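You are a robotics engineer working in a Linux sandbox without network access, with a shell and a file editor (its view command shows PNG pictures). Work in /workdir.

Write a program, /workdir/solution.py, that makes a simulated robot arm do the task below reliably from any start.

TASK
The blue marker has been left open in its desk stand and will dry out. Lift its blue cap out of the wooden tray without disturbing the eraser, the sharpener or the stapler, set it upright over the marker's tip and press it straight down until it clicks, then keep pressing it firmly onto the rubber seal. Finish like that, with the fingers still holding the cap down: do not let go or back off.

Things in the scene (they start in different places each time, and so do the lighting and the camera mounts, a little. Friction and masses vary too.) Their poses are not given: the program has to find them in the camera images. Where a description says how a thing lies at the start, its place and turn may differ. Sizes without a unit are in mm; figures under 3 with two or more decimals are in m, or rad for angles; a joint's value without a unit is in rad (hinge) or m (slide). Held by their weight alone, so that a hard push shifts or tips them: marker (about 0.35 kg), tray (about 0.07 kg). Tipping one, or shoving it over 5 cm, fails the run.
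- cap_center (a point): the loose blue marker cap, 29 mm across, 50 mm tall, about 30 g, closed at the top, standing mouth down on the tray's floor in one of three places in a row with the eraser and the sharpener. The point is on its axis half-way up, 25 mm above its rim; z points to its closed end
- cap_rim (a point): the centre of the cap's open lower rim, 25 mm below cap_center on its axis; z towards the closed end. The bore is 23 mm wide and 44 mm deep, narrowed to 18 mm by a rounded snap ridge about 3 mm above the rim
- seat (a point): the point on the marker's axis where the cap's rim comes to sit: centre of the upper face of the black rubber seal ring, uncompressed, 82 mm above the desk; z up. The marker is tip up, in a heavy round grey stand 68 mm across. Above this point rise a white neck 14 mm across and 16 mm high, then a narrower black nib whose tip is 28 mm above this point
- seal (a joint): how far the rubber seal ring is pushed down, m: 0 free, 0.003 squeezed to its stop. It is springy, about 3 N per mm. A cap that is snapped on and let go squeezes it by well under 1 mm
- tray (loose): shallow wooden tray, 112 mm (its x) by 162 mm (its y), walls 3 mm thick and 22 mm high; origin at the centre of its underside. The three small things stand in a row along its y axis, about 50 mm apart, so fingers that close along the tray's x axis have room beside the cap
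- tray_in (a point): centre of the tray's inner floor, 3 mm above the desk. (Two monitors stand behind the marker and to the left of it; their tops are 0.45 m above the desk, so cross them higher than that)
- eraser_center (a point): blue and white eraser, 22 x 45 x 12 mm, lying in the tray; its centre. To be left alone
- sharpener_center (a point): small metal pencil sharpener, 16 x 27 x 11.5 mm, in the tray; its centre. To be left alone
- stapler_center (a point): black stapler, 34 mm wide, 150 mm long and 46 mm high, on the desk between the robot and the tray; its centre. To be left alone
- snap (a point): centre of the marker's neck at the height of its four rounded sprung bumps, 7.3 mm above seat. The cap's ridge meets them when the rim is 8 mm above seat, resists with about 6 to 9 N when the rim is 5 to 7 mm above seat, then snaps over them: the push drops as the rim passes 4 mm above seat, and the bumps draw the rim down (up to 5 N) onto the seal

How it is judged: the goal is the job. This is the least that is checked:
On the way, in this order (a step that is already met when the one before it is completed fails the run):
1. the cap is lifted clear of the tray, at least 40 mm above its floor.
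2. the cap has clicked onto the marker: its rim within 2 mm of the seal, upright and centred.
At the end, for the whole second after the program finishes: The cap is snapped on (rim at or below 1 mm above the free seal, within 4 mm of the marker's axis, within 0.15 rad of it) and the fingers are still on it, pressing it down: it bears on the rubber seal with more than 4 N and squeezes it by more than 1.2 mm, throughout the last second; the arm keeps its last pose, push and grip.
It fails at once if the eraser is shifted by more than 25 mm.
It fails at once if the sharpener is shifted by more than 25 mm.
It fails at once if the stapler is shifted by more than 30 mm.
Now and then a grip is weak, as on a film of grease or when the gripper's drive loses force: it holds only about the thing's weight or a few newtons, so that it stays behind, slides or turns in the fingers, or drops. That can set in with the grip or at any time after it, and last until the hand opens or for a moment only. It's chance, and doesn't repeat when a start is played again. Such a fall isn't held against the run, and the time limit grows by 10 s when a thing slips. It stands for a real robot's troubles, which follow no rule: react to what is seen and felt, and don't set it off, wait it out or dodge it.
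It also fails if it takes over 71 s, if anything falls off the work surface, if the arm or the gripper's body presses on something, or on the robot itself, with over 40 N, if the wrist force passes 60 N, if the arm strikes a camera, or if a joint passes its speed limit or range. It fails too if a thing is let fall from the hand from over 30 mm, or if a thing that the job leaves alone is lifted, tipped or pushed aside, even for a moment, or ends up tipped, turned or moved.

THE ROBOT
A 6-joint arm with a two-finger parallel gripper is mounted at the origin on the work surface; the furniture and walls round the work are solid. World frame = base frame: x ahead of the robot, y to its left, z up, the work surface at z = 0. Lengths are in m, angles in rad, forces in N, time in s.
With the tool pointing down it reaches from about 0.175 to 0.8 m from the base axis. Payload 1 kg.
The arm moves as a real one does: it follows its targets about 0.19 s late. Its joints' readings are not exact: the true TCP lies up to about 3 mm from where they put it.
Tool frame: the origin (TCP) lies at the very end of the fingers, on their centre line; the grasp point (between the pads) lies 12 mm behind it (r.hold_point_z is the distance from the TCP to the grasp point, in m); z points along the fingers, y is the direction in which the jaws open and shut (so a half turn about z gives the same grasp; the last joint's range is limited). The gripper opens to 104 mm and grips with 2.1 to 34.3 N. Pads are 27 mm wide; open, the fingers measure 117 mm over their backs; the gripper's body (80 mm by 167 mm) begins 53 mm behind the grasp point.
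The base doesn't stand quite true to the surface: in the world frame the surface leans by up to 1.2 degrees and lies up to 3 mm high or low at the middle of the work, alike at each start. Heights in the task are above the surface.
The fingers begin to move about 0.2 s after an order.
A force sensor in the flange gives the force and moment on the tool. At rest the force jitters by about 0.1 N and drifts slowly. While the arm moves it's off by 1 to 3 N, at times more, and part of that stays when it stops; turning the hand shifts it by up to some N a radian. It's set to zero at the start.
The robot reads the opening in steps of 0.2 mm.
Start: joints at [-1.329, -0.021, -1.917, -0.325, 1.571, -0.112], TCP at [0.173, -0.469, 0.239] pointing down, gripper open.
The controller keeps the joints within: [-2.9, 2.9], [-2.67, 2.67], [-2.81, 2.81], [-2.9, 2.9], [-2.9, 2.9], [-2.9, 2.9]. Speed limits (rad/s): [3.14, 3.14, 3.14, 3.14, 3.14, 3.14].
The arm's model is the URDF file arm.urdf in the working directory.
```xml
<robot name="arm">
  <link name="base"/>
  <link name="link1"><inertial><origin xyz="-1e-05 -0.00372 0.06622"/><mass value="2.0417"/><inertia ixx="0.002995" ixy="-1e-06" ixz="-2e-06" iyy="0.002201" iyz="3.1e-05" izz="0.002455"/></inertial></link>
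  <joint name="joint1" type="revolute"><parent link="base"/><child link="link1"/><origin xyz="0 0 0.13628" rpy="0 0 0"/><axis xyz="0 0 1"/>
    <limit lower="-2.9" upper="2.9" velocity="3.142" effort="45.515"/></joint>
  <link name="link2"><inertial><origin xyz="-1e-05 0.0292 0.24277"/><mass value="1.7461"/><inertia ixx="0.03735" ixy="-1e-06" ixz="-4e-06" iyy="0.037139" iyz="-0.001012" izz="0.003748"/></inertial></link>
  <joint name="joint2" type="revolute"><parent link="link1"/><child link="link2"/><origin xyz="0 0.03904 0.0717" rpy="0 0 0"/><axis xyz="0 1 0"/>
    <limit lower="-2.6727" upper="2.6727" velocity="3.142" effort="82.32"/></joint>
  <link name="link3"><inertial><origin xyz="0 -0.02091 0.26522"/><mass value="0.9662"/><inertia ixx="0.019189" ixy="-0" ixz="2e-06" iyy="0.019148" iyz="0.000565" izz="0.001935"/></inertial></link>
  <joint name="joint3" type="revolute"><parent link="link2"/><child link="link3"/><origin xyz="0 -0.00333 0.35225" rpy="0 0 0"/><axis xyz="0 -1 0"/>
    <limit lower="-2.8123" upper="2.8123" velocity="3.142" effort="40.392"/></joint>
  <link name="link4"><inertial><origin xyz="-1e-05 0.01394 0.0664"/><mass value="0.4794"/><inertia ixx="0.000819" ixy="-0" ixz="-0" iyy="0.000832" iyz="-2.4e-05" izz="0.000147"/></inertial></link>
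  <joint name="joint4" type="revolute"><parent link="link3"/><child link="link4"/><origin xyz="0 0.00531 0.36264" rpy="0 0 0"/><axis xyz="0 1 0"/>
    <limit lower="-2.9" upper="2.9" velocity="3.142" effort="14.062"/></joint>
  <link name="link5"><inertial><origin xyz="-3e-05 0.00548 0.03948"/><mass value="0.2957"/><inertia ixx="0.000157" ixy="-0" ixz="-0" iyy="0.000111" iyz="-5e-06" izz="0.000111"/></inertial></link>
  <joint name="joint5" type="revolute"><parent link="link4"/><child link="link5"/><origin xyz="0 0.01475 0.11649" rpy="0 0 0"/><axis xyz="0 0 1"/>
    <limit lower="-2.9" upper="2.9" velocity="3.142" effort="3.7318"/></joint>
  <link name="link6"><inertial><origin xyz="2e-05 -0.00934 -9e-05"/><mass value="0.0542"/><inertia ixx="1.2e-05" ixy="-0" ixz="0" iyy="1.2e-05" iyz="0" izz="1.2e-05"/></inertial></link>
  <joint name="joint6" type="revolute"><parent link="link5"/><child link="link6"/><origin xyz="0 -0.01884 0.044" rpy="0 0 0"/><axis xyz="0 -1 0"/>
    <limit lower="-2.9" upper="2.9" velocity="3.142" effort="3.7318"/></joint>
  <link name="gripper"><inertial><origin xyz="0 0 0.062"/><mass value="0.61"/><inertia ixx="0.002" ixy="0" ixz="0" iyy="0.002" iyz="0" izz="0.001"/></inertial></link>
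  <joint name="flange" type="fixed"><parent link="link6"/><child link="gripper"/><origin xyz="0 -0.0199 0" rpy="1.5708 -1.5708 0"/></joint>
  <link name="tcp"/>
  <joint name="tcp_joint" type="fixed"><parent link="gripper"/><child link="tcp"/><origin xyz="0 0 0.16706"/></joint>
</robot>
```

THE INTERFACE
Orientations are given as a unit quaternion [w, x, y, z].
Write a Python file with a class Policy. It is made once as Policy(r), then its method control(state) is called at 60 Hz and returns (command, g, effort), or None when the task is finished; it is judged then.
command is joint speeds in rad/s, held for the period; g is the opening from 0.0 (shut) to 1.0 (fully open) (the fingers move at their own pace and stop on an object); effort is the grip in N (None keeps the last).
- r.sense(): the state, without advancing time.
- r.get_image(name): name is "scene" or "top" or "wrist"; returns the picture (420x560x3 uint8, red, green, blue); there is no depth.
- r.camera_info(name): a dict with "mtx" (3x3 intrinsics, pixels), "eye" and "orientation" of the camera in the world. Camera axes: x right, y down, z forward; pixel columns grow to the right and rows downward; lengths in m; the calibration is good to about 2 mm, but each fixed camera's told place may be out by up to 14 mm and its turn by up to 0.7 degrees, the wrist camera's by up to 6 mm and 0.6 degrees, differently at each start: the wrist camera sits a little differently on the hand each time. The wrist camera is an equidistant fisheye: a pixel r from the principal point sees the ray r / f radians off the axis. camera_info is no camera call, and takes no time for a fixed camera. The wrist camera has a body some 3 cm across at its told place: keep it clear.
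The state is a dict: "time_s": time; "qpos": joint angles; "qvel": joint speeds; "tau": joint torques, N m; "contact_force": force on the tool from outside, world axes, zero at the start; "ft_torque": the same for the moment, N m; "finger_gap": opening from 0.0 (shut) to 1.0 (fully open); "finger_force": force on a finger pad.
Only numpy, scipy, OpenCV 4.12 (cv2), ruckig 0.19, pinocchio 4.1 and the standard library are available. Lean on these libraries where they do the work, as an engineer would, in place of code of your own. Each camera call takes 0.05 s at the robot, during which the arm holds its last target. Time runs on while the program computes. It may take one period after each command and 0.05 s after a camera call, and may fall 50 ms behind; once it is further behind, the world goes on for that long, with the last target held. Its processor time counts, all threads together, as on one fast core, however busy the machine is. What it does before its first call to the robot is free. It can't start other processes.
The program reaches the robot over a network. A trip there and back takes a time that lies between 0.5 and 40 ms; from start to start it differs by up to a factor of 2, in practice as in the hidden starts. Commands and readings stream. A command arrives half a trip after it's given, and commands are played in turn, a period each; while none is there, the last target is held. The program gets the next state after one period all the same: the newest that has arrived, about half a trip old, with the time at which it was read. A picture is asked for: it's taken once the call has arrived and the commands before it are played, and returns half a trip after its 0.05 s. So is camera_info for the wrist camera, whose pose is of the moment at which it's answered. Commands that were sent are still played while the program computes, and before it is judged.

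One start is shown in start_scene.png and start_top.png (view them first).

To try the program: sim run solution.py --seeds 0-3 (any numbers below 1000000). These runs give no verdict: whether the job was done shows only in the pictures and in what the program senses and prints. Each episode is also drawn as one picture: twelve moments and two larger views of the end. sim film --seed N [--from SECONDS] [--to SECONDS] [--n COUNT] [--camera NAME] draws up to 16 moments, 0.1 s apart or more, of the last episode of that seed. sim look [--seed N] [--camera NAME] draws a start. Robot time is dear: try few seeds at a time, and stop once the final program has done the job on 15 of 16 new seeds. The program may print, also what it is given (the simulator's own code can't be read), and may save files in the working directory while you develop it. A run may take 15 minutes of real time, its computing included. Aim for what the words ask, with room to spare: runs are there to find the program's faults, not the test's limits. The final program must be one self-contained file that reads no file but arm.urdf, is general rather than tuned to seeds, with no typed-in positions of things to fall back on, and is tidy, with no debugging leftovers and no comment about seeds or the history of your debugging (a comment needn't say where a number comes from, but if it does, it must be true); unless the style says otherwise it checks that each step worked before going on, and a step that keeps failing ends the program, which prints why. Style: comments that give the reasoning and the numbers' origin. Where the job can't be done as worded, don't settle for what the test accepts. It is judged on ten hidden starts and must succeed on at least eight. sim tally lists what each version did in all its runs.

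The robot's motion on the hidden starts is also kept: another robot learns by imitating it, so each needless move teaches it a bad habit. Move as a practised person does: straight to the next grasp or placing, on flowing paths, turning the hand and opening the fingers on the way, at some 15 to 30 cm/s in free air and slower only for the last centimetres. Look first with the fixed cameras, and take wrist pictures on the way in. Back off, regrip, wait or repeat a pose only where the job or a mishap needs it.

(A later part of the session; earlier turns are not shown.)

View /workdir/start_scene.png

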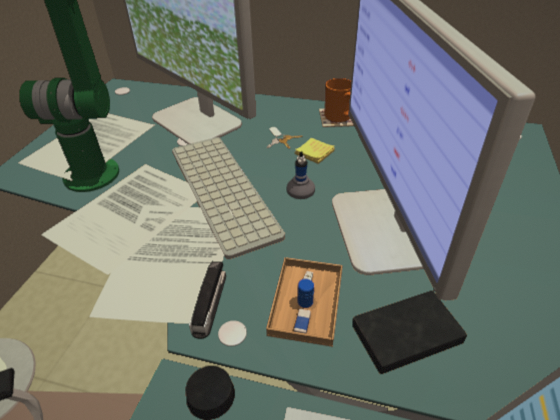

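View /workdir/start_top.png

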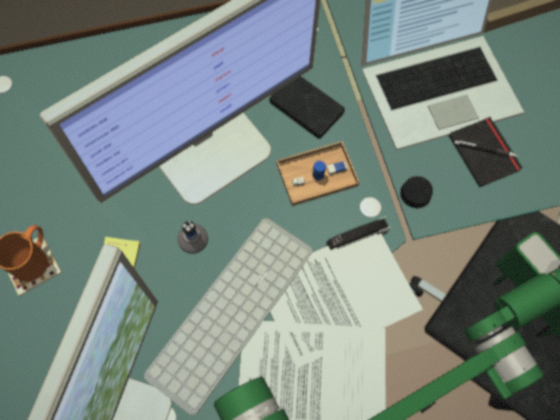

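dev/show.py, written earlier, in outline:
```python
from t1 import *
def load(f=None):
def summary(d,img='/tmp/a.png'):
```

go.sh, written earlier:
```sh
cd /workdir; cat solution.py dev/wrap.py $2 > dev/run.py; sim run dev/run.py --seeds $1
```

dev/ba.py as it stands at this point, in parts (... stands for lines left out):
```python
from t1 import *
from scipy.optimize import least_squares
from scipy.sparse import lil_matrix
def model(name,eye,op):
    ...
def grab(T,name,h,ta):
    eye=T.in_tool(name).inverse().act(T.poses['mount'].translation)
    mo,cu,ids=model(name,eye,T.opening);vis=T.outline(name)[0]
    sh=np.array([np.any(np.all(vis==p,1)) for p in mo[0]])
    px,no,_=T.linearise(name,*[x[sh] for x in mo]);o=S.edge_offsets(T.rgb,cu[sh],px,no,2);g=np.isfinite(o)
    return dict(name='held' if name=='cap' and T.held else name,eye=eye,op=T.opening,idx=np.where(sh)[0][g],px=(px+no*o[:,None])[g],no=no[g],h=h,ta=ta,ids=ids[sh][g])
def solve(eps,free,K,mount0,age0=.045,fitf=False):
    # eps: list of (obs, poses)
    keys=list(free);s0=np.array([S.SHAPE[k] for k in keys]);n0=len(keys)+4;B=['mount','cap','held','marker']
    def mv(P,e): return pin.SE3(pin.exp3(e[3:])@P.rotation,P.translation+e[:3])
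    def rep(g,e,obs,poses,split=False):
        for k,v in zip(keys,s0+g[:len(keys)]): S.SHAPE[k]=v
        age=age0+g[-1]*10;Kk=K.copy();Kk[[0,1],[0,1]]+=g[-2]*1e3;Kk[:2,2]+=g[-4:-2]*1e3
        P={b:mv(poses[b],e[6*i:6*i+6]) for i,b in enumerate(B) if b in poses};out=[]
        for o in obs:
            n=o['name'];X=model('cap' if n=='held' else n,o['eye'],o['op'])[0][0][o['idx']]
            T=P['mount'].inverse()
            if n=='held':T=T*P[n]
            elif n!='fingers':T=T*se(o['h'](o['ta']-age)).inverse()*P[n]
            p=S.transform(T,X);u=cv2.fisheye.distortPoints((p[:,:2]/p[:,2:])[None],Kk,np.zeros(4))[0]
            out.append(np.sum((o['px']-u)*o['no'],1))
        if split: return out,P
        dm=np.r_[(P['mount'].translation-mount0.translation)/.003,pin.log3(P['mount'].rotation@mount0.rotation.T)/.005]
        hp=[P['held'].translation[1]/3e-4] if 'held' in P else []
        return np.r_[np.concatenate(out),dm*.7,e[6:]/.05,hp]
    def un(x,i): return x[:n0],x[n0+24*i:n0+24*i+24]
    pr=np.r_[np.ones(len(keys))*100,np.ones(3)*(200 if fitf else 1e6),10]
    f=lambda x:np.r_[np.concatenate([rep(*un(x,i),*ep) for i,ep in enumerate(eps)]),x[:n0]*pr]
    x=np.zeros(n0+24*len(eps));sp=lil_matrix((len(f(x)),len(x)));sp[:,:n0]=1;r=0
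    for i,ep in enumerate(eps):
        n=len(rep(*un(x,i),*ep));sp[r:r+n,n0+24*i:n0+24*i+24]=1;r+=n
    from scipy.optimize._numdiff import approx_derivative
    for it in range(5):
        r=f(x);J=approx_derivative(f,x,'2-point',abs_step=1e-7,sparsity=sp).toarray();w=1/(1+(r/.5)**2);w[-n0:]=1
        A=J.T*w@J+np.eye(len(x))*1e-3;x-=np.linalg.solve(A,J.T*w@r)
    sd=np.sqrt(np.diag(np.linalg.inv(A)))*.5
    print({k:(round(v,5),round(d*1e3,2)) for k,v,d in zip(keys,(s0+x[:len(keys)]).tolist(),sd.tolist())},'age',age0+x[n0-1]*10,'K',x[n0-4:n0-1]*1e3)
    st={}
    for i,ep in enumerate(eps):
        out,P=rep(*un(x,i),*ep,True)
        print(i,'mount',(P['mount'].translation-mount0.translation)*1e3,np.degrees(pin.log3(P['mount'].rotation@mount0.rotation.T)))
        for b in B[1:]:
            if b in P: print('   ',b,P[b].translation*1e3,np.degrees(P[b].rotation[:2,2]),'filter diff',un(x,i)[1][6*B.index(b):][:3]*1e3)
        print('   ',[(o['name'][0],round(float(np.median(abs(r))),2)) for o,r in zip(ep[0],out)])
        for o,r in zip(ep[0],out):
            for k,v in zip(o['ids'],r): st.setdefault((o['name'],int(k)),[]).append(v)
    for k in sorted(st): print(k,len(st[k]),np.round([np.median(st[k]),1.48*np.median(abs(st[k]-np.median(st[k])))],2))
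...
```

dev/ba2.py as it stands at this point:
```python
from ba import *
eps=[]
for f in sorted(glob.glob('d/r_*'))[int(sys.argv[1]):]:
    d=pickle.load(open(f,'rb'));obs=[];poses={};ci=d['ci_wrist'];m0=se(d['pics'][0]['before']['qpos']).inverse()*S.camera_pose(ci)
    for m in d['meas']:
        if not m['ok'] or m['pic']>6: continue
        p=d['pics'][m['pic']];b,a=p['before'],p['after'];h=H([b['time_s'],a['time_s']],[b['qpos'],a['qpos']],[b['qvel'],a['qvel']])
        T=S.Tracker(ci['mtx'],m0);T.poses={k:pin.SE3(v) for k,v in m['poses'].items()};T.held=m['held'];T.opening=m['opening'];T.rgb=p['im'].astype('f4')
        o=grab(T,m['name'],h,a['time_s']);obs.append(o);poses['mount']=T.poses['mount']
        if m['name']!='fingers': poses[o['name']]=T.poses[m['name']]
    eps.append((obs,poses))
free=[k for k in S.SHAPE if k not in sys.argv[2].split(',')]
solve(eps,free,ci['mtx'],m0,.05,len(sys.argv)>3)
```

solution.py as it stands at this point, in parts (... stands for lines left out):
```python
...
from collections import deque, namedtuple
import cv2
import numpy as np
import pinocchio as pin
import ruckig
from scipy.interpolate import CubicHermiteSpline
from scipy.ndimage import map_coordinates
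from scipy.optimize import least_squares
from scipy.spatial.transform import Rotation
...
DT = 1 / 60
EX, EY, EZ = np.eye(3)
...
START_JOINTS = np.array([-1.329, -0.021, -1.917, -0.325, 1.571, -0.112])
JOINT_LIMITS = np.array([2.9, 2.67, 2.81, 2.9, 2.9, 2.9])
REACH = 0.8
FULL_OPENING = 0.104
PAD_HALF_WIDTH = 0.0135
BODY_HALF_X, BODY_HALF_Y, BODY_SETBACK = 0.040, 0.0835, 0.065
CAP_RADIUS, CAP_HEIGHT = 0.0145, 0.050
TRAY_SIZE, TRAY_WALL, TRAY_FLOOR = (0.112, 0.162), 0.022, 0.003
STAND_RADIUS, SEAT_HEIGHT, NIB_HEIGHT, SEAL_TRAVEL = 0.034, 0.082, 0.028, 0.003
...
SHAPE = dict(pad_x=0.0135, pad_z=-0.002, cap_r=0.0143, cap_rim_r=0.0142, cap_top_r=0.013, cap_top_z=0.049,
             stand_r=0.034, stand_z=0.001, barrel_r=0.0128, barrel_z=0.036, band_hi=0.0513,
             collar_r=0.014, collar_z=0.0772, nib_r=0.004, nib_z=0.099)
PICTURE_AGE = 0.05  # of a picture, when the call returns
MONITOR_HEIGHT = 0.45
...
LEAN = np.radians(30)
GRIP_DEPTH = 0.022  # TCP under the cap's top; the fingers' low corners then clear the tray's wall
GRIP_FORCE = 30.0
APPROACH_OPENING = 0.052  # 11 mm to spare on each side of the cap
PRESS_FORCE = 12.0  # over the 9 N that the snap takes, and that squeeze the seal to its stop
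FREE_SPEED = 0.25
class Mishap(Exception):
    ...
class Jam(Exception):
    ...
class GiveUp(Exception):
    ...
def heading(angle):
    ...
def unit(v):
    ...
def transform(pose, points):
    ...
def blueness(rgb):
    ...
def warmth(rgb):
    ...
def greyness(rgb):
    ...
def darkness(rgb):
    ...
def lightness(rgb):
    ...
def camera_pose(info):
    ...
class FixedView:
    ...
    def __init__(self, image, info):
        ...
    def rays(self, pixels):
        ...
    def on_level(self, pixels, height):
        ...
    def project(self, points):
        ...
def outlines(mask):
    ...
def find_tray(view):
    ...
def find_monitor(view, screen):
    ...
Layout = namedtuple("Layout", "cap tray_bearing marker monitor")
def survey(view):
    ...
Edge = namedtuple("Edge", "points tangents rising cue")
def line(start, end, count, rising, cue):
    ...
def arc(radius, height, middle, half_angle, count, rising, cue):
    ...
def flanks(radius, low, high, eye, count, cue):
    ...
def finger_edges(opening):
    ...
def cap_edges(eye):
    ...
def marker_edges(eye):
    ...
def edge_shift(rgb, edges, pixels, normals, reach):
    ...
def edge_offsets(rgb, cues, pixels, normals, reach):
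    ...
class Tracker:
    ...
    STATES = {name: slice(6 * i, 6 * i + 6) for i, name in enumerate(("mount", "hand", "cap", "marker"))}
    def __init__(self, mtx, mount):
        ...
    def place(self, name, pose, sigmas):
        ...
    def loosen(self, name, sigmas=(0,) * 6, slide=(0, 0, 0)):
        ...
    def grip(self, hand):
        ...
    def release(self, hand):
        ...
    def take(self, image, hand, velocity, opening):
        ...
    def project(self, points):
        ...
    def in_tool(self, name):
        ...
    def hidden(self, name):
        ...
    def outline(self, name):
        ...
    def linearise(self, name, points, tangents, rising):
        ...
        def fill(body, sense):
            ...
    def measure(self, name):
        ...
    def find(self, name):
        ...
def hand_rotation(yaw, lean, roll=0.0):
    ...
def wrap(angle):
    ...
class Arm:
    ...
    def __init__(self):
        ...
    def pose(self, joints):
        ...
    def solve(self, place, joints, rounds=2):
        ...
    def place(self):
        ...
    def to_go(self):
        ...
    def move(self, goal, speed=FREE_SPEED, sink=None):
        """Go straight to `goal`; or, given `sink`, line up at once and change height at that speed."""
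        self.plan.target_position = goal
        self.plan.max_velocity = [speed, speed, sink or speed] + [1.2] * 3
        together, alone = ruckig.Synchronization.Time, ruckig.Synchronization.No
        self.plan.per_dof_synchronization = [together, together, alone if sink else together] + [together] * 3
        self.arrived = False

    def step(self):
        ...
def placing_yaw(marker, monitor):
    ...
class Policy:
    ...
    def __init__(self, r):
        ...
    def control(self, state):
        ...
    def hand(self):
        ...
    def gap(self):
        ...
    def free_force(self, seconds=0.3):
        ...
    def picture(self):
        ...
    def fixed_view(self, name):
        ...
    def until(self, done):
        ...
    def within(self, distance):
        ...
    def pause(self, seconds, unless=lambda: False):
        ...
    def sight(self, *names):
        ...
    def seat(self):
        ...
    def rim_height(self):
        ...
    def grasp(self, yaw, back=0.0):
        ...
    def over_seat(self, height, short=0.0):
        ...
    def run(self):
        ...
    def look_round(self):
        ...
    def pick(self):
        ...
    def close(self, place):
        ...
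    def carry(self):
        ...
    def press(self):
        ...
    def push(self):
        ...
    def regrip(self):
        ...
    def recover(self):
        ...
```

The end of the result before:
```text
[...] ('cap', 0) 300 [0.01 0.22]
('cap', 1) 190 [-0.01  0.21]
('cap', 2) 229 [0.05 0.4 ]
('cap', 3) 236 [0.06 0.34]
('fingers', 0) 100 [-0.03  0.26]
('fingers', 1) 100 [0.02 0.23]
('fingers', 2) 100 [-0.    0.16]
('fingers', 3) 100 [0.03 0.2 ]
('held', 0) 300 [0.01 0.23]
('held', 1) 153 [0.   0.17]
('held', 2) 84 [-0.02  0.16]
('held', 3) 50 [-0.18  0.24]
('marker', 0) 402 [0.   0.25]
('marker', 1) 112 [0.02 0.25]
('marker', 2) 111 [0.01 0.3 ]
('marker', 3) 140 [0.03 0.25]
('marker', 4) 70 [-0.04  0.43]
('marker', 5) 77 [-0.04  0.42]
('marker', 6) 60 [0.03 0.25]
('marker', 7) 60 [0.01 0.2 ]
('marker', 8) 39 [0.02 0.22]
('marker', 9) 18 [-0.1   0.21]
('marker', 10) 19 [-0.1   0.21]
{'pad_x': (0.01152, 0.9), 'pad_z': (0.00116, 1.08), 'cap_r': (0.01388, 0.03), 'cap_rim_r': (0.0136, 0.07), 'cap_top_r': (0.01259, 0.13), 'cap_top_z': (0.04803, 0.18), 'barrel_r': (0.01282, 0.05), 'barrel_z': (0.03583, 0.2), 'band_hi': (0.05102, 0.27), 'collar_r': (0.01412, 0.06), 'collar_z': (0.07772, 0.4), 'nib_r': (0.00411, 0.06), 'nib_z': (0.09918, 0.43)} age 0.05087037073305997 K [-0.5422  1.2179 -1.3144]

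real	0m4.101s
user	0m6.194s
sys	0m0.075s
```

```bash
cd /workdir; python - <<'E'
s=open('solution.py').read()
s=s.replace('''        together, alone = ruckig.Synchronization.Time, ruckig.Synchronization.No
        self.plan.per_dof_synchronization = [together, together, alone if sink else together] + [together] * 3
''','''        self.plan.synchronization = ruckig.Synchronization.No if sink else ruckig.Synchronization.Time
''')
open('solution.py','w').write(s)
E
cat > dev/cal.py <<'E'
_P=Policy
class Policy(_P):
    def still(s,goal,*names):
        s.arm.move(goal);yield from s.until(lambda:s.arm.arrived);yield from s.pause(.45)
        s.tracker.loosen(names[0],[.001]*3+[0]*3);s.sight(*names)
    def run(s):
        s.look_round();y=-1.57
        for o in ((0,-.03,.13),(-.09,-.03,.07),(.06,-.03,.07),(0,.06,.12),(0,.03,.06),(0,-.06,.03)):
            yield from s.still(s.grasp(y)+np.r_[o,0,0,0],'cap');s.tracker.measure('fingers')
        s.opening=.052
        yield from s.still(s.grasp(y)+np.r_[0,0,.02,0,0,0],'cap')
        yield from s.still(s.grasp(y),'cap')
        yield from s.close(s.grasp(y));s.sight('cap')
        s.arm.move(s.arm.place+np.r_[0,0,.14,0,0,0]);yield from s.until(lambda:s.arm.arrived)
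        for o in ((0,0,.16),(-.07,-.03,.06),(.02,-.05,.07),(-.02,.04,.1),(0,0,.06),(0,0,.036)):
            yield from s.still(s.over_seat(0)+np.r_[o,0,0,0],'marker','cap')
        yield from s.press()
        s.sight('marker');s.tracker.release(s.hand);s.opening=.06;yield from s.pause(.6)
        g=s.over_seat if 0 else s.arm.place
        for o in ((0,0,.015),(0,0,.06),(-.06,-.02,.05),(0,-.05,.03)):
            yield from s.still(g+np.r_[o,0,0,0],'cap','marker')
E
sh dev/go.sh 17 dev/cal.py; cd dev; python show.py - 6 19
```

View /tmp/a.png

```text
seed 17: ran (28.96 s, 0.07 s of it while the program computed)
  peaks (forces smoothed over 0.04 s; joint_speed as a share of its limit): {'wrist_N': 15.53, 'joint_speed': 0.28}
  printed:
    log /workdir/dev/d/r_222099767.pkl
seed 17 drawn, picture: /workdir/pics/film_12_17.png
1 run
0 0.12 v0.00 fingers True 1.0 [  69.   -22.6 -143.6] [-15.9  -0.2] [0.6 0.7 0.4 3.8 4.7] 4
1 2.69 v0.00 cap True 1.0 [ 599.5 -218.6    1.8] [ 0.3 -0.4] [0.5 1.1 1.2 9.7 6.1] 8
1 2.69 v0.00 fingers True 1.0 [  68.9  -22.5 -143.6] [-15.9  -0.2] [0.6 0.7 0.4 3.4 4.4] 4
2 3.94 v0.01 cap True 1.0 [ 601.  -219.     3.5] [ 0.2 -0.6] [0.4 0.8 0.6 7.9 4.7] 6
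2 3.94 v0.01 fingers True 1.0 [  68.9  -22.6 -143.7] [-15.9  -0.2] [0.5 0.6 0.4 3.1 4.1] 4
3 5.41 v0.00 cap True 1.0 [ 598.8 -219.1    3.9] [ 0.3 -0.6] [0.4 0.7 0.5 6.9 4. ] 4
3 5.41 v0.00 fingers True 1.0 [  68.9  -22.6 -143.7] [-15.9  -0.2] [0.5 0.6 0.3 2.8 3.9] 4
4 6.62 v0.00 cap True 1.0 [ 599.6 -220.5    4.9] [ 0.3 -0.9] [0.3 0.6 0.8 5.9 3.3] 3
4 6.62 v0.00 fingers True 1.0 [  69.1  -22.7 -143.6] [-15.9  -0.1] [0.5 0.5 0.3 2.6 3.7] 4
5 7.74 v0.01 cap True 1.0 [ 599.6 -220.3    4.8] [ 0.3 -1.1] [0.2 0.5 0.5 5.4 2.9] 3
5 7.74 v0.01 fingers True 1.0 [  69.1  -22.7 -143.6] [-16.   -0.1] [0.5 0.5 0.3 2.5 3.5] 4
6 8.96 v0.00 cap True 1.0 [ 599.7 -219.4    5.3] [ 0.3 -1.1] [0.3 0.6 0.4 5.3 2.7] 6
6 8.96 v0.00 fingers True 1.0 [  69.1  -22.7 -143.6] [-15.9  -0.1] [0.4 0.5 0.3 2.4 3.3] 4
7 10.06 v0.00 cap True 1.0 [ 599.6 -220.1    5.3] [ 0.3 -1.2] [0.2 0.4 0.3 5.2 2.5] 6
8 10.93 v0.00 cap True 0.99 [ 599.5 -220.2    5.6] [ 0.4 -1.2] [0.2 0.3 0.3 5.1 2.4] 5
9 11.41 v0.00 cap True 1.0 [18.3  0.2 21.5] [-27.5  -0. ] [ 0.2  0.1  0.3  3.  10.6] 4
10 14.32 v0.00 marker True 0.86 [488.3  50.9   5.4] [ 0.2 -0.8] [0.6 1.  2.4 5.5 4.2] 10
10 14.32 v0.00 cap True 1.0 [18.3  0.2 21.4] [-27.5  -0. ] [ 0.2  0.1  0.3  2.9 10.4] 4
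11 15.56 v0.01 marker True 0.94 [488.4  50.8   4.2] [ 0.1 -0.8] [0.4 0.8 1.  4.4 2.7] 8
11 15.56 v0.01 cap True 1.0 [18.3  0.2 21.5] [-27.5  -0. ] [ 0.2  0.1  0.3  2.9 10.1] 4
12 16.77 v0.01 marker True 0.97 [488.1  51.    4.3] [ 0.1 -0.8] [0.5 0.8 0.9 4.2 2.5] 7
12 16.77 v0.01 cap True 0.95 [18.3  0.2 21.4] [-27.4  -0. ] [ 0.2  0.1  0.3  2.9 10. ] 4
13 17.99 v0.00 marker True 0.75 [488.5  50.8   5.5] [ 0.1 -0.9] [0.4 0.7 1.1 3.8 2.4] 6
13 17.99 v0.00 cap True 1.0 [18.3  0.2 21.3] [-27.3  -0. ] [0.2 0.1 0.2 2.9 9.8] 4
14 18.98 v0.01 marker True 0.92 [488.   51.4   3.5] [ 0.2 -0.8] [0.4 0.6 0.8 3.6 2.2] 9
14 18.98 v0.01 cap True 1.0 [18.3  0.2 21.3] [-27.3  -0.1] [0.2 0.1 0.2 2.8 9.6] 3
15 19.89 v0.00 marker True 0.94 [487.7  51.6   2.9] [ 0.2 -0.8] [0.3 0.6 0.6 3.5 2.1] 6
15 19.89 v0.00 cap True 0.95 [18.3  0.2 21.3] [-27.2  -0.1] [0.2 0.1 0.2 2.8 9.4] 4
16 22.88 v0.00 cap True 0.9 [18.3  0.2 21.1] [-27.2  -0.1] [0.2 0.1 0.2 2.8 9.3] 4
17 22.94 v0.00 marker True 0.75 [489.2  51.2   2.7] [-0.1 -0.7] [0.3 0.5 0.5 3.2 2. ] 8
18 24.38 v0.00 cap True 0.94 [490.5  49.1  86.6] [ 0.7 -1.6] [ 0.2  0.3  0.4 13.8  7.8] 6
18 24.38 v0.00 marker True 0.82 [489.6  51.    2.9] [-0.1 -0.7] [0.2 0.4 0.5 3.1 2. ] 8
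19 25.41 v0.00 cap True 0.9 [490.6  49.2  86.7] [ 0.7 -1.7] [0.3 0.4 0.5 9.2 5.5] 2
19 25.41 v0.00 marker True 0.76 [489.6  51.2   3.1] [ 0.1 -0.9] [0.2 0.4 0.4 2.8 1.9] 8
20 26.5 v0.01 cap True 0.93 [490.5  49.5  86.3] [ 0.5 -1.5] [0.2 0.5 0.5 7.  3.9] 4
20 26.5 v0.01 marker True 0.76 [489.8  51.    4. ] [ 0.2 -1. ] [0.2 0.4 0.4 2.7 1.7] 8
21 27.59 v0.01 cap True 0.88 [490.6  49.7  86.3] [ 0.6 -1.5] [0.3 0.5 0.4 6.9 3.8] 3
21 27.59 v0.01 marker True 0.84 [489.8  51.    4. ] [ 0.2 -1. ] [0.2 0.4 0.3 2.7 1.7] 8
19.02 [487.   55.2 174.4] [0.2 0.8 0.8] rim 62.2 [-0.2  0.5  1.6] gap 27.6 ff 30.0
19.12 [486.8  55.4 167.5] [0.4 1.7 7.7] rim 62.2 [-0.1  1.6  1.5] gap 27.6 ff 30.0
19.22 [486.7  55.6 155.2] [ 1.8  0.6 18.5] rim 60.8 [0.  0.  2.1] gap 27.6 ff 30.0
19.32 [486.6  55.8 149.2] [ 1.5  0.3 16.7] rim 53.0 [-0.3  0.9  2.5] gap 27.6 ff 30.0
19.42 [486.6  55.9 148.9] [0.6 0.2 7.9] rim 43.9 [-0.4  0.2  1.8] gap 27.6 ff 30.0
19.52 [486.6  55.9 148.9] [0.3 0.2 3. ] rim 39.0 [0.3 0.2 1.5] gap 27.6 ff 30.0
19.62 [486.6  55.9 148.9] [0.3 0.1 1.3] rim 37.3 [0.2 0.4 1.6] gap 27.6 ff 30.0
19.72 [486.6  55.9 148.9] [0.4 0.  0.6] rim 36.6 [-0.   0.7  1.8] gap 27.6 ff 30.0
19.82 [486.6  55.9 148.9] [ 0.4 -0.   0.4] rim 36.4 [0.  0.4 1.9] gap 27.6 ff 30.0
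19.98 [486.2  56.3 147.3] [ 0.7 -0.5  1.8] rim 36.8 [0.1 0.3 1.8] gap 27.6 ff 30.0
20.07 [486.1  56.4 145.1] [ 0.7 -0.6  3.4] rim 36.2 [-0.1  0.5  1.5] gap 27.6 ff 30.0
20.18 [486.   56.5 142.9] [ 0.5 -0.7  4.1] rim 34.7 [0.2 0.4 1.7] gap 27.6 ff 30.0
20.27 [486.   56.6 140.7] [ 0.4 -0.7  4.3] rim 32.7 [0.2 0.5 2.7] gap 27.6 ff 30.0
20.38 [486.   56.6 138.5] [ 0.3 -0.6  4.3] rim 30.6 [0.3 0.2 1.9] gap 27.6 ff 30.0
20.48 [486.   56.6 136.3] [ 0.2 -0.3  4.4] rim 28.4 [-0.   0.2  2. ] gap 27.6 ff 30.0
20.57 [486.   56.6 134.1] [ 0.2 -0.1  4.4] rim 26.2 [ 0.2 -0.   2.1] gap 27.6 ff 30.0
20.68 [486.   56.5 132. ] [0.2 0.  4.4] rim 24.1 [-0.   0.6  1.8] gap 27.6 ff 30.0
20.77 [486.1  56.5 129.8] [0.2 0.1 4.4] rim 21.9 [0.3 0.5 2.1] gap 27.6 ff 30.0
20.88 [486.1  56.4 127.6] [0.2 0.2 4.4] rim 19.7 [0.2 0.4 1.8] gap 27.6 ff 30.0
20.98 [486.1  56.3 125.5] [0.2 0.2 4.4] rim 17.5 [-0.3  0.2  1.9] gap 27.6 ff 30.0
21.07 [486.1  56.3 123.3] [0.2 0.3 4.4] rim 15.4 [0.7 0.3 2. ] gap 27.6 ff 30.0
21.18 [486.1  56.2 121.1] [0.2 0.3 4.4] rim 13.2 [ 0.4 -0.3  1.5] gap 27.6 ff 30.0
21.27 [486.1  56.1 118.9] [0.2 0.4 4.4] rim 11.0 [-0.4  0.7  1.8] gap 27.6 ff 30.0
21.38 [486.1  56.1 116.8] [0.4 0.6 4.7] rim 9.2 [-1.6  0.5  4.7] gap 27.6 ff 30.0
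21.48 [485.9  56.  114.9] [1.8 0.8 6. ] rim 8.6 [-1.4 -0.1  7.9] gap 27.6 ff 30.0
21.57 [485.6  55.8 113.3] [3.1 0.9 6.7] rim 7.8 [-1.9 -0.2  9.1] gap 27.6 ff 30.0
21.68 [485.1  55.7 111.8] [3.3 1.  6.3] rim 5.9 [-0.2  0.3  6.3] gap 27.6 ff 30.0
21.77 [484.9  55.7 110. ] [ 0.2 -0.1  3.1] rim 0.8 [-1.4  0.3  2.6] gap 27.6 ff 30.0
21.88 [485.1  55.9 108.9] [ 0.7 -0.5  3.4] rim -0.0 [-1.2  0.4  5.9] gap 27.6 ff 30.0
21.98 [485.1  56.  107.8] [ 1.4 -0.3  4. ] rim -0.6 [-1.2 -0.   6.7] gap 27.6 ff 30.0
22.07 [485.   56.2 106.9] [ 1.9 -0.6  4.2] rim -1.3 [-2.   0.1  9.4] gap 27.6 ff 30.0
22.18 [484.8  56.3 106.1] [ 2.7 -0.6  4.5] rim -1.7 [-2.9  0.2 11.1] gap 27.6 ff 30.0
22.27 [484.5  56.4 105.5] [ 3.7 -0.7  5.1] rim -1.7 [-2.2  0.3 12.6] gap 27.6 ff 30.0
22.38 [484.1  56.5 105.1] [ 4.5 -0.8  5.5] rim -1.7 [-2.9  0.1 13.4] gap 27.6 ff 30.0
22.48 [483.8  56.6 104.9] [ 5.  -0.9  5.7] rim -1.8 [-2.9  0.  14.9] gap 27.6 ff 30.0
22.57 [483.8  56.6 104.9] [ 5.1 -0.9  5.6] rim -1.8 [-3.   0.  16.3] gap 27.6 ff 30.0
22.68 [483.8  56.6 104.9] [ 5.1 -0.9  5.6] rim -1.8 [-3.6 -0.4 17.2] gap 27.6 ff 30.0
22.77 [483.8  56.6 104.9] [ 5.2 -0.9  5.6] rim -1.8 [-2.9  0.1 16.5] gap 27.6 ff 30.0
22.99 [483.8  56.6 104.9] [ 5.2 -0.9  5.6] rim nan [-3.2 -0.1 16.9] gap 27.6 ff 30.0
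23.09 [483.8  56.6 104.9] [ 5.2 -0.9  5.6] rim nan [-3.2 -0.3 17.1] gap 27.6 ff 30.0
23.19 [483.8  56.6 104.9] [ 2.8 -2.5  2.7] rim nan [ 0.3 -1.2  3.5] gap 32.4 ff 0.2
23.29 [483.8  56.6 104.9] [-0.4 -1.4 -1. ] rim nan [0.5 0.3 1.9] gap 53.9 ff 0.0
23.39 [483.8  56.6 104.9] [-0.6 -0.1 -1.2] rim nan [-0.2  0.7  2. ] gap 59.2 ff 0.0
23.49 [483.8  56.6 104.9] [-0.7  0.6 -1.2] rim nan [0.1 0.1 2.1] gap 60.0 ff 0.0
23.59 [483.8  56.6 105.5] [-0.6  0.7 -1.7] rim nan [-0.1  0.3  2.3] gap 60.0 ff 0.0
23.69 [483.8  56.6 112.3] [-0.7  0.8 -8.5] rim nan [-0.1  0.2  2. ] gap 60.0 ff 0.0
23.79 [483.8  56.6 119.3] [ -2.2   1.  -14.7] rim nan [-0.3  0.6  0.9] gap 60.0 ff 0.0
23.89 [483.8  56.6 119.9] [-1.3  1.  -9.1] rim nan [-0.1  0.9  1.3] gap 60.0 ff 0.0
23.99 [483.8  56.6 119.9] [-0.4  0.8 -3.9] rim nan [0.1 0.7 1.2] gap 60.0 ff 0.0
24.09 [483.8  56.6 119.9] [-0.2  0.7 -1.7] rim nan [-0.1  0.3  1.4] gap 60.0 ff 0.0
24.19 [483.8  56.6 119.9] [-0.1  0.5 -0.8] rim nan [ 0.3 -0.1  1.3] gap 60.0 ff 0.0
24.29 [483.8  56.6 119.9] [-0.   0.3 -0.4] rim nan [0.3 0.5 1.1] gap 60.0 ff 0.0
24.45 [483.8  56.6 121.9] [ 0.1  0.1 -2.1] rim nan [0.2 0.3 1.3] gap 60.0 ff 0.0
24.55 [483.8  56.6 131.5] [ -0.1   0.1 -11.1] rim nan [-0.3  0.1  1.4] gap 60.0 ff 0.0
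24.65 [483.8  56.6 148.1] [ -0.3   0.1 -23.6] rim nan [0.1 0.4 0.9] gap 60.0 ff 0.0
24.75 [483.8  56.6 160.5] [  0.    0.  -25.7] rim nan [0.3 1.4 2.2] gap 60.0 ff 0.0
24.85 [483.8  56.6 164.9] [  0.7  -0.1 -17. ] rim nan [0.4 0.  2.3] gap 60.0 ff 0.0
24.95 [483.8  56.6 164.9] [ 1.  -0.1 -7.1] rim nan [-0.   0.1  2.1] gap 60.0 ff 0.0
25.05 [483.8  56.6 164.9] [ 0.6 -0.  -2.6] rim nan [0.2 0.4 1.3] gap 60.0 ff 0.0
25.15 [483.8  56.6 164.9] [ 0.2  0.  -1.1] rim nan [0.  0.5 1.5] gap 60.0 ff 0.0
25.25 [483.8  56.6 164.9] [ 0.1  0.  -0.6] rim nan [0.5 0.2 1.5] gap 60.0 ff 0.0
25.35 [483.8  56.6 164.9] [ 0.1  0.1 -0.3] rim nan [0.3 0.6 1.6] gap 60.0 ff 0.0
25.51 [479.5  53.4 163.2] [4.4 3.2 1.6] rim nan [0.3 0.6 1.5] gap 60.0 ff 0.0
25.61 [467.2  49.4 161.3] [16.2  6.   4.2] rim nan [0.7 0.6 1.6] gap 60.0 ff 0.0
25.71 [447.9  45.4 159.3] [29.1  7.2  4.6] rim nan [0.4 0.6 2.7] gap 60.0 ff 0.0
25.81 [432.2  41.4 157.4] [32.1  7.6  4.7] rim nan [-0.3  1.3  1.4] gap 60.0 ff 0.0
25.91 [424.6  37.4 155.5] [24.5  7.6  5. ] rim nan [ 0.1 -0.   1.4] gap 60.0 ff 0.0
26.01 [423.8  36.6 154.9] [12.8  4.6  3.7] rim nan [0.2 0.3 2.1] gap 60.0 ff 0.0
26.11 [423.8  36.6 154.9] [5.6 1.5 1.9] rim nan [0.7 0.1 1.1] gap 60.0 ff 0.0
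26.21 [423.8  36.6 154.9] [ 2.6 -0.6  1. ] rim nan [1.  0.9 1.4] gap 60.0 ff 0.0
26.31 [423.8  36.6 154.9] [ 1.3 -1.1  0.5] rim nan [0.2 0.6 2. ] gap 60.0 ff 0.0
26.41 [423.8  36.6 154.9] [ 0.7 -0.4  0.3] rim nan [0.5 0.5 1.7] gap 60.0 ff 0.0
26.57 [425.8  34.6 153.1] [-1.7  2.7  1.9] rim nan [0.3 0.7 1.8] gap 60.0 ff 0.0
26.67 [435.4  28.3 149.1] [-11.1   8.8   5.5] rim nan [0.3 1.4 2.5] gap 60.0 ff 0.0
26.77 [452.9  21.9 145.1] [-25.1  12.    6.6] rim nan [-0.8  2.   1.9] gap 60.0 ff 0.0
26.87 [471.1  15.4 141.1] [-32.5  13.1   7.6] rim nan [-1.5  2.   2.7] gap 60.0 ff 0.0
26.97 [481.3   9.1 137. ] [-27.6  13.5   8.2] rim nan [-0.1  1.4  2.3] gap 60.0 ff 0.0
27.07 [483.8   6.6 134.9] [-16.1   9.7   6.5] rim nan [-0.3  0.1  1.8] gap 60.0 ff 0.0
27.17 [483.8   6.6 134.9] [-7.3  4.1  2.8] rim nan [0.7 0.2 1. ] gap 60.0 ff 0.0
27.27 [483.8   6.6 134.9] [-3.  0.  1.] rim nan [-0.4 -0.6  1.3] gap 60.0 ff 0.0
27.37 [483.8   6.6 134.9] [-1.2 -0.4  0.4] rim nan [-0.4  0.4  1.5] gap 60.0 ff 0.0
27.47 [483.8   6.6 134.9] [-0.4 -0.3  0.2] rim nan [-0.2  0.6  1.5] gap 60.0 ff 0.0
```

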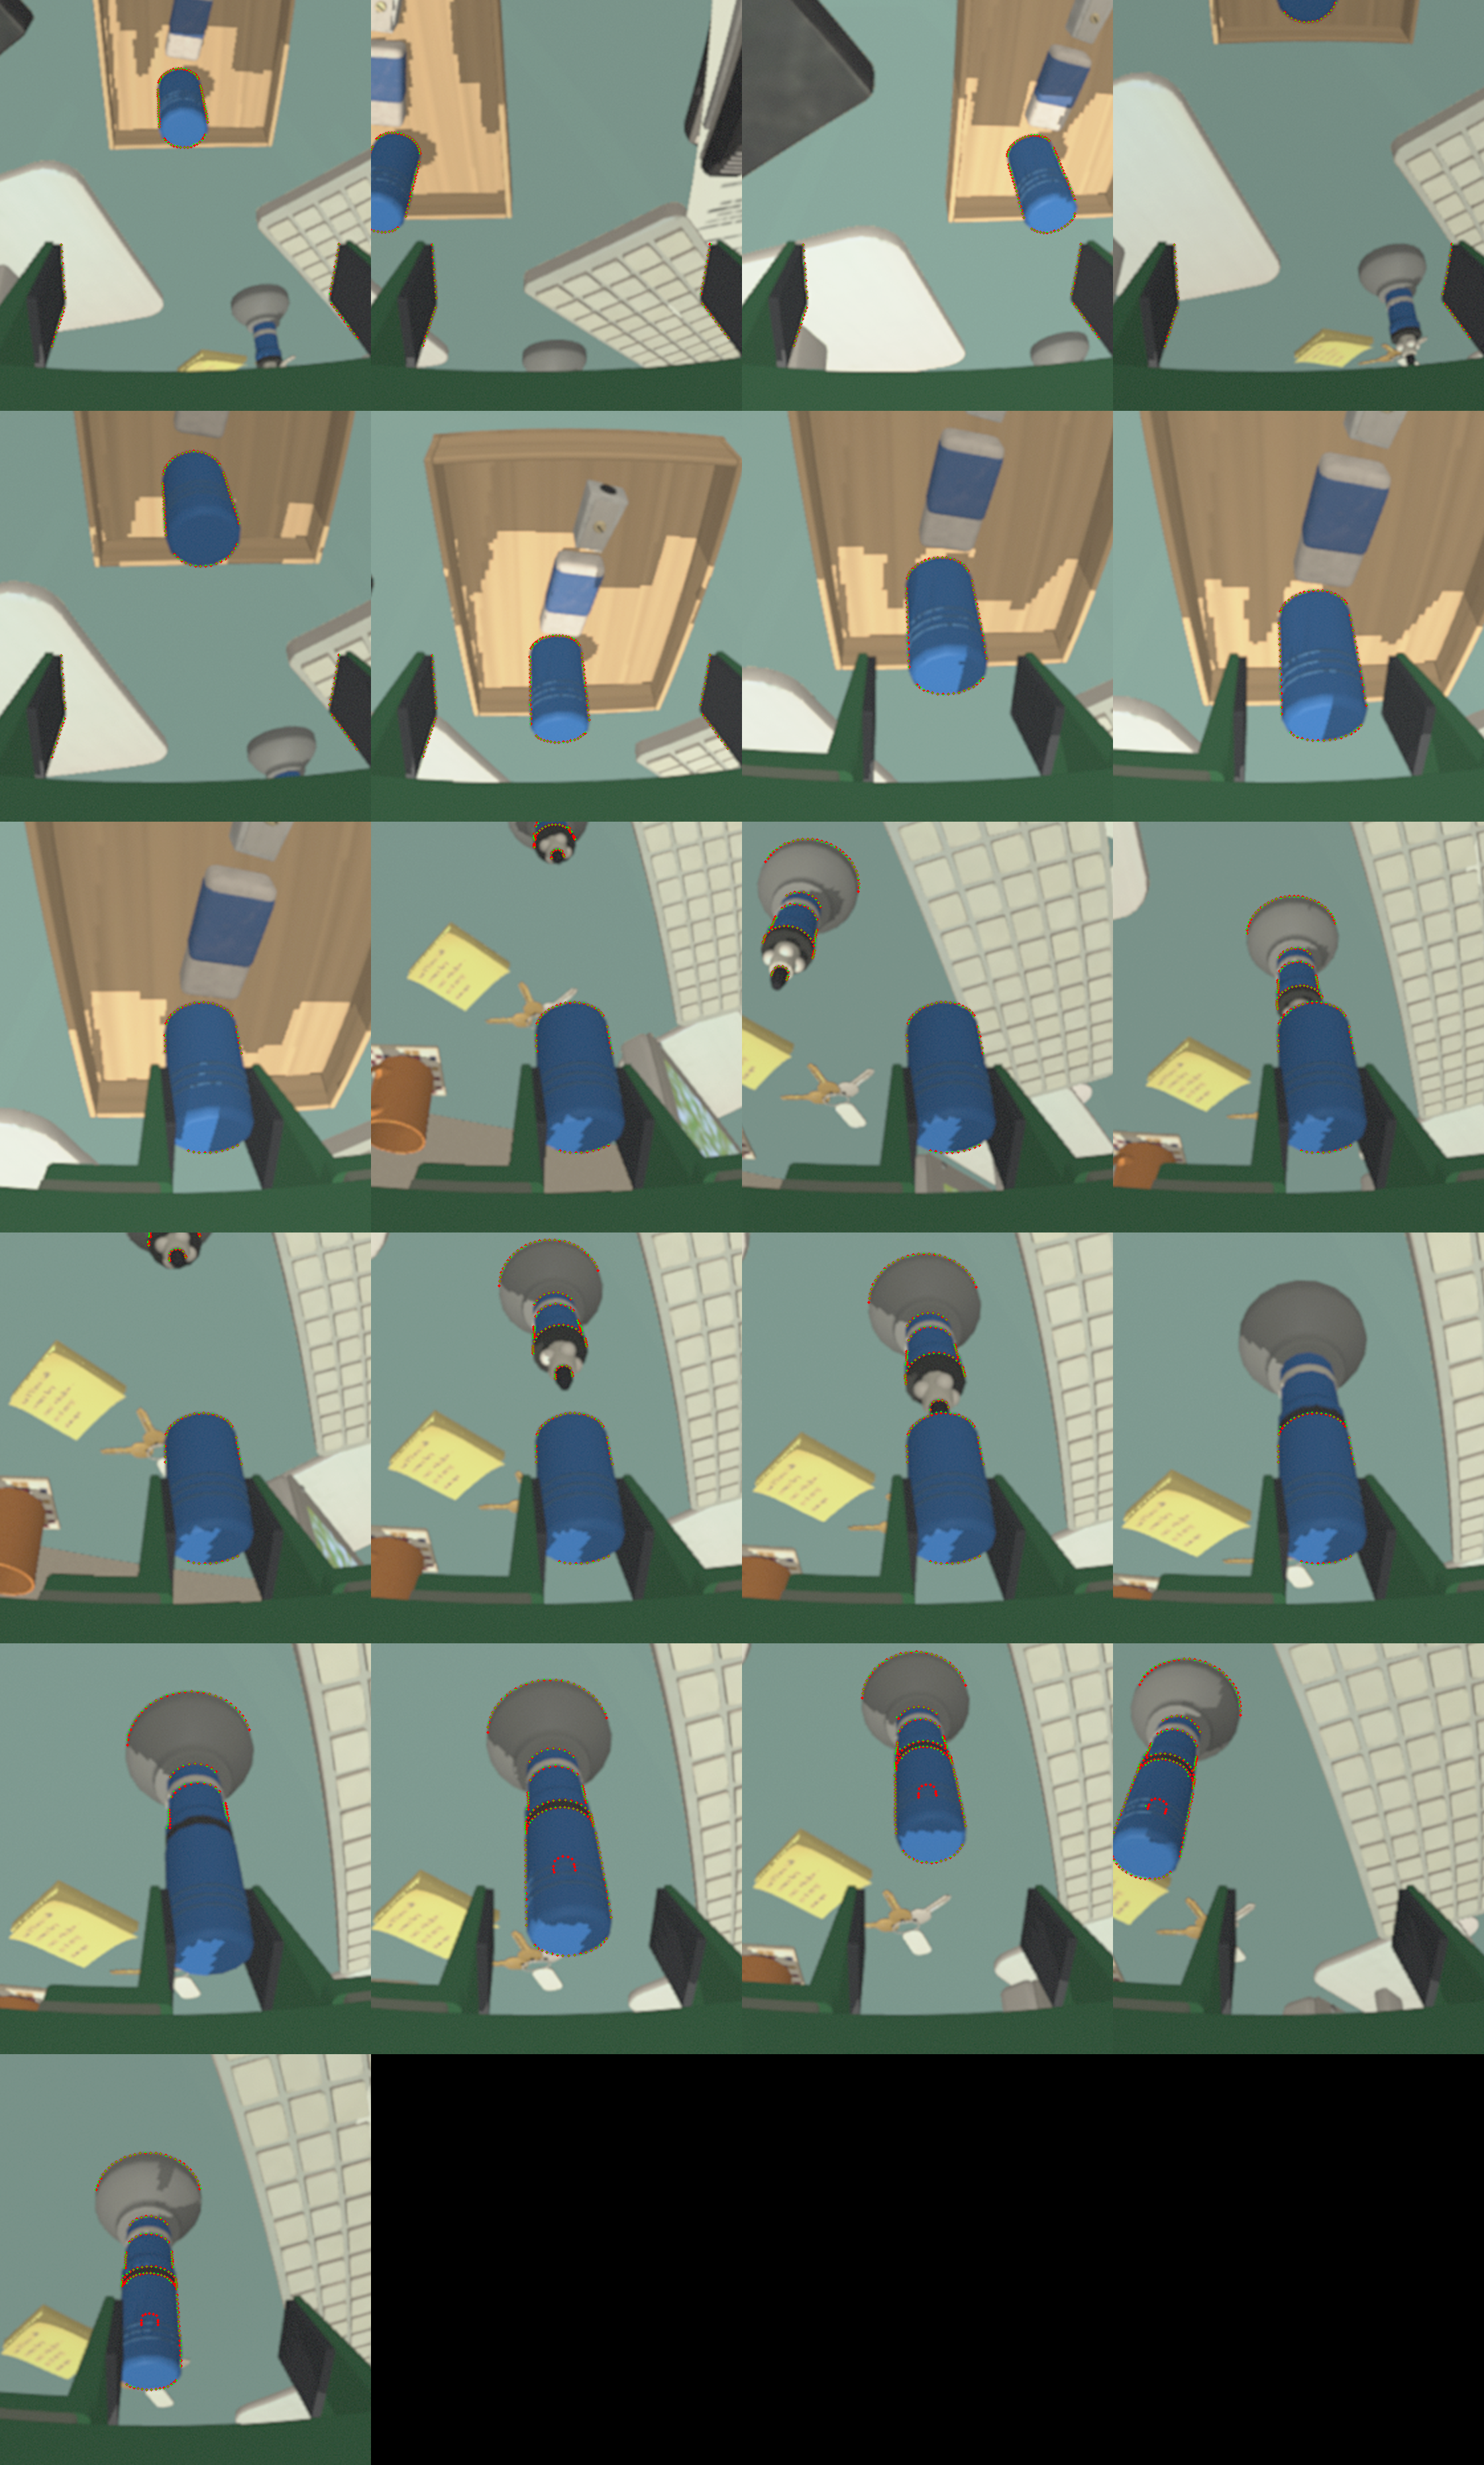

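```bash
cd /workdir/dev; python - <<'E'
s=open('ba.py').read()
s=s.replace("B=['mount','cap','held','marker']","B=['mount','cap','held','marker','cap2','marker2']").replace("24*","36*").replace("+24]","+36]")
s=s.replace("model('cap' if n=='held' else n,","model('cap' if n=='held' else n.rstrip('2'),")
s=s.replace("        return np.r_[np.concatenate(out),dm","""        if 'cap2' in P: hp+=list((P['marker2'].inverse().act(P['cap2'].translation)-[0,0,.0816])/4e-4)
        if 'held' in P and 'grip' in poses:
            g=poses['grip']*P['held'];hp+=list((poses['grip'].rotation.T@(g.translation-P['cap'].translation))[[0,2]]/6e-4)+[(poses['grip'].rotation[:,0]@(g.rotation[:,2]-P['cap'].rotation[:,2]))/.01]
        return np.r_[np.concatenate(out),dm""")
s=s.replace("ids=ids[sh][g])","ids=ids[sh][g],z=mo[0][sh][g][:,2])")
s=s.replace("    for k in sorted(st): print","    print({k:round(np.median(v),2) for k,v in sorted(zs.items())})\n    for k in sorted(st): print").replace("    st={}","    st={};zs={}")
s=s.replace("            for k,v in zip(o['ids'],r):","            for k,v,z in zip(o['ids'],r,o['z']):\n                if o['name'].startswith('cap') and k>1: zs.setdefault(round(z*1e3),[]).append(v)\n            for k,v in zip(o['ids'],r):")
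open('ba.py','w').write(s)
s=open('ba2.py').read()
s=s.replace("if not m['ok'] or m['pic']>6: continue","cal=len(d['pics'])>20\n        if not m['ok'] or (m['pic']>6 and not cal) or m['pic'] in (16,17): continue")
s=s.replace("obs.append(o);","obs.append(o);o['name']+='2'*(m['pic']>17);")
s=s.replace("    eps.append","    poses['grip']=se(next(l for l in d['log'] if np.isfinite(l[3]))[0]['qpos'])\n    eps.append")
open('ba2.py','w').write(s)
E
python ba2.py -1 stand_z,stand_r,pad_x,pad_z; python ba2.py 0 stand_z,stand_r,pad_x,pad_z | grep -v "^ *\[" | head -40
python -c "
from show import *
d=load();im=d['pics'][3]['im'].astype(float)
print(im[275:281,205:228,1].round())"
```

```text
{'cap_r': (0.01425, 0.02), 'cap_rim_r': (0.01387, 0.07), 'cap_top_r': (0.013, 0.1), 'cap_top_z': (0.04871, 0.12), 'barrel_r': (0.01265, 0.04), 'barrel_z': (0.03505, 0.21), 'band_hi': (0.05003, 0.24), 'collar_r': (0.01405, 0.03), 'collar_z': (0.07633, 0.26), 'nib_r': (0.004, 0.07), 'nib_z': (0.0976, 0.33)} age 0.04633146394015257 K [-0. -0. -0.]
0 mount [-4.8751  1.0341  3.4986] [ 0.1066 -0.0043 -0.3697]
    cap [ 599.7629 -221.3358    6.2457] [ 0.4206 -1.0243] filter diff [ 0.2238 -1.129   0.6677]
    held [19.0158  0.0573 19.9134] [-27.5742  -0.5981] filter diff [ 0.7056 -0.1425 -1.3644]
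    marker [488.0522  50.3803   5.1389] [ 0.2378 -0.5297] filter diff [ 0.3678 -1.2039  2.2405]
    cap2 [490.5762  48.9007  86.4948] [ 0.2172 -0.3496] filter diff [-0.0327 -0.8356  0.2046]
    marker2 [490.3182  50.2311   5.3919] [ 0.2449 -0.9088] filter diff [ 0.4908 -0.7755  1.3572]
    [('f', 0.15), ('c', 0.16), ('f', 0.15), ('c', 0.21), ('f', 0.13), ('c', 0.25), ('f', 0.15), ('c', 0.23), ('f', 0.16), ('c', 0.14), ('f', 0.13), ('c', 0.2), ('f', 0.15), ('c', 0.15), ('c', 0.19), ('h', 0.09), ('m', 0.15), ('h', 0.14), ('m', 0.22), ('h', 0.2), ('m', 0.16), ('h', 0.15), ('m', 0.23), ('h', 0.14), ('m', 0.2), ('h', 0.13), ('m', 0.2), ('h', 0.12), ('c', 0.23), ('m', 0.18), ('c', 0.13), ('m', 0.16), ('c', 0.22), ('m', 0.23), ('c', 0.4), ('m', 0.19)]
{3: np.float64(0.13), 6: np.float64(0.12), 9: np.float64(0.15), 11: np.float64(0.2), 14: np.float64(0.15), 17: np.float64(0.28), 20: np.float64(0.17), 23: np.float64(0.12), 25: np.float64(0.12), 28: np.float64(-0.11), 31: np.float64(-0.33), 34: np.float64(-0.37), 37: np.float64(-0.29), 39: np.float64(-0.16), 42: np.float64(-0.04), 45: np.float64(0.07)}
('cap', 0) 160 [0.01 0.23]
('cap', 1) 128 [0.07 0.28]
('cap', 2) 128 [0.11 0.28]
('cap', 3) 128 [0.12 0.29]
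('cap2', 0) 80 [-0.19  0.57]
('cap2', 1) 62 [-0.03  0.23]
('cap2', 2) 64 [-0.03  0.21]
('cap2', 3) 48 [-0.03  0.27]
('fingers', 0) 70 [-0.05  0.24]
('fingers', 1) 70 [0.07 0.15]
('fingers', 2) 70 [-0.01  0.23]
('fingers', 3) 70 [-0.03  0.19]
('held', 0) 140 [0.07 0.22]
('held', 1) 70 [-0.01  0.17]
('held', 2) 42 [-0.12  0.1 ]
('held', 3) 28 [-0.02  0.06]
('marker', 0) 164 [-0.01  0.23]
('marker', 1) 60 [-0.01  0.31]
('marker', 2) 60 [0.35 0.6 ]
('marker', 3) 84 [0.01 0.18]
('marker', 4) 42 [-0.25  0.58]
('marker', 5) 42 [-0.4   1.02]
('marker', 6) 32 [-0.    0.16]
('marker', 7) 36 [0.14 0.25]
('marker', 8) 25 [0.02 0.2 ]
('marker', 9) 13 [0.04 0.11]
('marker', 10) 13 [-0.    0.11]
('marker2', 0) 114 [0.01 0.24]
('marker2', 1) 40 [-0.    0.21]
('marker2', 2) 40 [-0.01  0.37]
('marker2', 3) 53 [0.01 0.4 ]
('marker2', 4) 28 [0.03 0.26]
('marker2', 5) 28 [0.   0.43]
('marker2', 6) 24 [-0.    0.21]
('marker2', 7) 22 [-0.04  0.16]
('marker2', 10) 1 [-1.56  0.  ]
{'cap_r': (0.01416, 0.01), 'cap_rim_r': (0.01378, 0.04), 'cap_top_r': (0.01284, 0.08), 'cap_top_z': (0.04885, 0.09), 'barrel_r': (0.01277, 0.03), 'barrel_z': (0.0355, 0.13), 'band_hi': (0.05054, 0.15), 'collar_r': (0.01411, 0.03), 'collar_z': (0.07697, 0.19), 'nib_r': (0.00407, 0.04), 'nib_z': (0.09842, 0.22)} age 0.05199144482620343 K [-0.  0. -0.]
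0 mount [0.8281 4.1517 0.3474] [-0.1393  0.1181  0.1319]
    cap [ 598.4883 -289.1157    5.2449] [-0.0114 -0.5083] filter diff [-0.0305 -2.1463  1.9929]
    held [20.291  -0.0844 17.2314] [-28.0782   0.0789] filter diff [ 0.882  -0.2022 -1.558 ]
    marker [506.1651  67.9968   4.4597] [ 0.2685 -0.862 ] filter diff [-0.3717  0.1955 -0.1395]
1 mount [-2.3473 -2.384   2.5385] [-0.8613  0.1895 -0.2274]
    cap [ 598.025  -287.9048    5.3198] [ 0.2776 -1.3601] filter diff [-0.2546 -2.0302  1.9116]
    held [19.0853 -0.0113 16.8472] [-27.4616  -0.2711] filter diff [ 0.7519 -0.2446 -1.3627]
    marker [519.1002  72.5871   1.7342] [ 0.4109 -0.1011] filter diff [-1.3024 -0.1143 -0.9491]
2 mount [-2.3224  0.2257 -5.2841] [-0.1566 -0.0135  0.324 ]
    cap [ 592.7692 -312.7085    5.4221] [ 0.0805 -0.1878] filter diff [-0.0567 -2.1854  1.9461]
    held [19.906  -0.0474 18.4923] [-28.5042  -0.0783] filter diff [ 0.8772 -0.2107 -1.6461]
    marker [480.6804 138.0332   4.8867] [ 0.3023 -0.8552] filter diff [ 0.0108 -0.2265  0.8968]
3 mount [ 3.1377 -0.9405 -0.7377] [ 0.0512 -0.0832 -0.3161]
    cap [ 565.8274 -269.1355    5.0198] [ 0.2052 -0.7055] filter diff [-0.206  -3.1557  2.8634]
    held [20.5398 -0.0177 15.1218] [-28.0017  -0.5058] filter diff [ 1.0577 -0.2549 -1.9435]
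    marker [525.3638 110.7724   7.1228] [ 0.6353 -1.4415] filter diff [-0.1087 -0.749   2.3516]
4 mount [-2.0172 -1.817   2.0909] [-0.7402  0.23    0.0481]
    cap [ 572.9274 -244.5436    6.7421] [ 0.9927 -2.1849] filter diff [ 0.4613 -2.2142  2.4406]
    held [19.4393  0.0192 18.2444] [-26.7928  -0.9476] filter diff [ 0.6433 -0.0903 -1.4804]
    marker [439.439  139.3843   4.1877] [ 0.7785 -0.307 ] filter diff [-1.8164 -0.2091 -1.1297]
5 mount [-4.8733  1.0537  3.493 ] [ 0.1134 -0.0046 -0.3681]
    cap [ 599.8019 -221.5443    6.3014] [ 0.3729 -0.8098] filter diff [ 0.2627 -1.3375  0.7235]
    held [19.1441  0.0111 19.7149] [-27.4249  -0.5549] filter diff [ 0.8339 -0.1887 -1.5629]
    marker [487.983   50.5696   4.6315] [ 0.2915 -0.6578] filter diff [ 0.2986 -1.0145  1.7332]
    cap2 [490.6495  48.7071  86.5661] [ 0.1652 -0.2406] filter diff [ 0.0405 -1.0292  0.2759]
    marker2 [490.2389  50.409    5.0374] [ 0.3306 -1.101 ] filter diff [ 0.4115 -0.5977  1.0027]
{3: np.float64(0.12), 6: np.float64(0.18), 9: np.float64(0.19), 11: np.float64(0.26), 14: np.float64(0.25), 17: np.float64(0.27), 20: np.float64(0.27), 23: np.float64(0.19), 25: np.float64(0.17), 28: np.float64(-0.16), 31: np.float64(-0.3), 34: np.float64(-0.33), 37: np.float64(-0.29), 39: np.float64(-0.11), 42: np.float64(0.11), 45: np.float64(0.1)}
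('cap', 0) 460 [0.03 0.24]
('cap', 1) 318 [0.04 0.27]
('cap', 2) 357 [0.13 0.42]
('cap', 3) 364 [0.11 0.32]
('cap2', 0) 80 [-0.23  0.61]
('cap2', 1) 62 [-0.08  0.24]
('cap2', 2) 64 [-0.19  0.26]
('cap2', 3) 48 [-0.17  0.32]
('fingers', 0) 170 [-0.09  0.24]
('fingers', 1) 170 [0.07 0.19]
('fingers', 2) 170 [0.01 0.19]
('fingers', 3) 170 [-0.01  0.2 ]
[[ 25.  28.  30.  28.  28.  27.  22.  28.  26.  29.  26.  30.  81. 169. 233. 239. 237. 236. 236. 236. 236. 236. 236.]
 [ 30.  25.  25.  29.  28.  28.  27.  27.  24.  23.  27.  29.  76. 165. 233. 239. 237. 237. 236. 236. 236. 236. 236.]
 [ 21.  25.  29.  30.  30.  27.  28.  30.  29.  32.  24.  28.  71. 158. 230. 239. 237. 236. 236. 236. 236. 236. 236.]
 [ 27.  28.  25.  30.  31.  29.  29.  27.  26.  30.  29.  22.  58. 134. 213. 237. 239. 237. 236. 236. 236. 236. 236.]
 [ 30.  29.  29.  30.  28.  28.  27.  27.  22.  29.  27.  25.  42.  99. 181. 234. 238. 237. 236. 236. 236. 235. 236.]
 [ 26.  31.  29.  27.  26.  29.  27.  31.  27.  27.  27.  23.  27.  77. 165. 233. 239. 237. 237. 237. 236. 235. 236.]]
```

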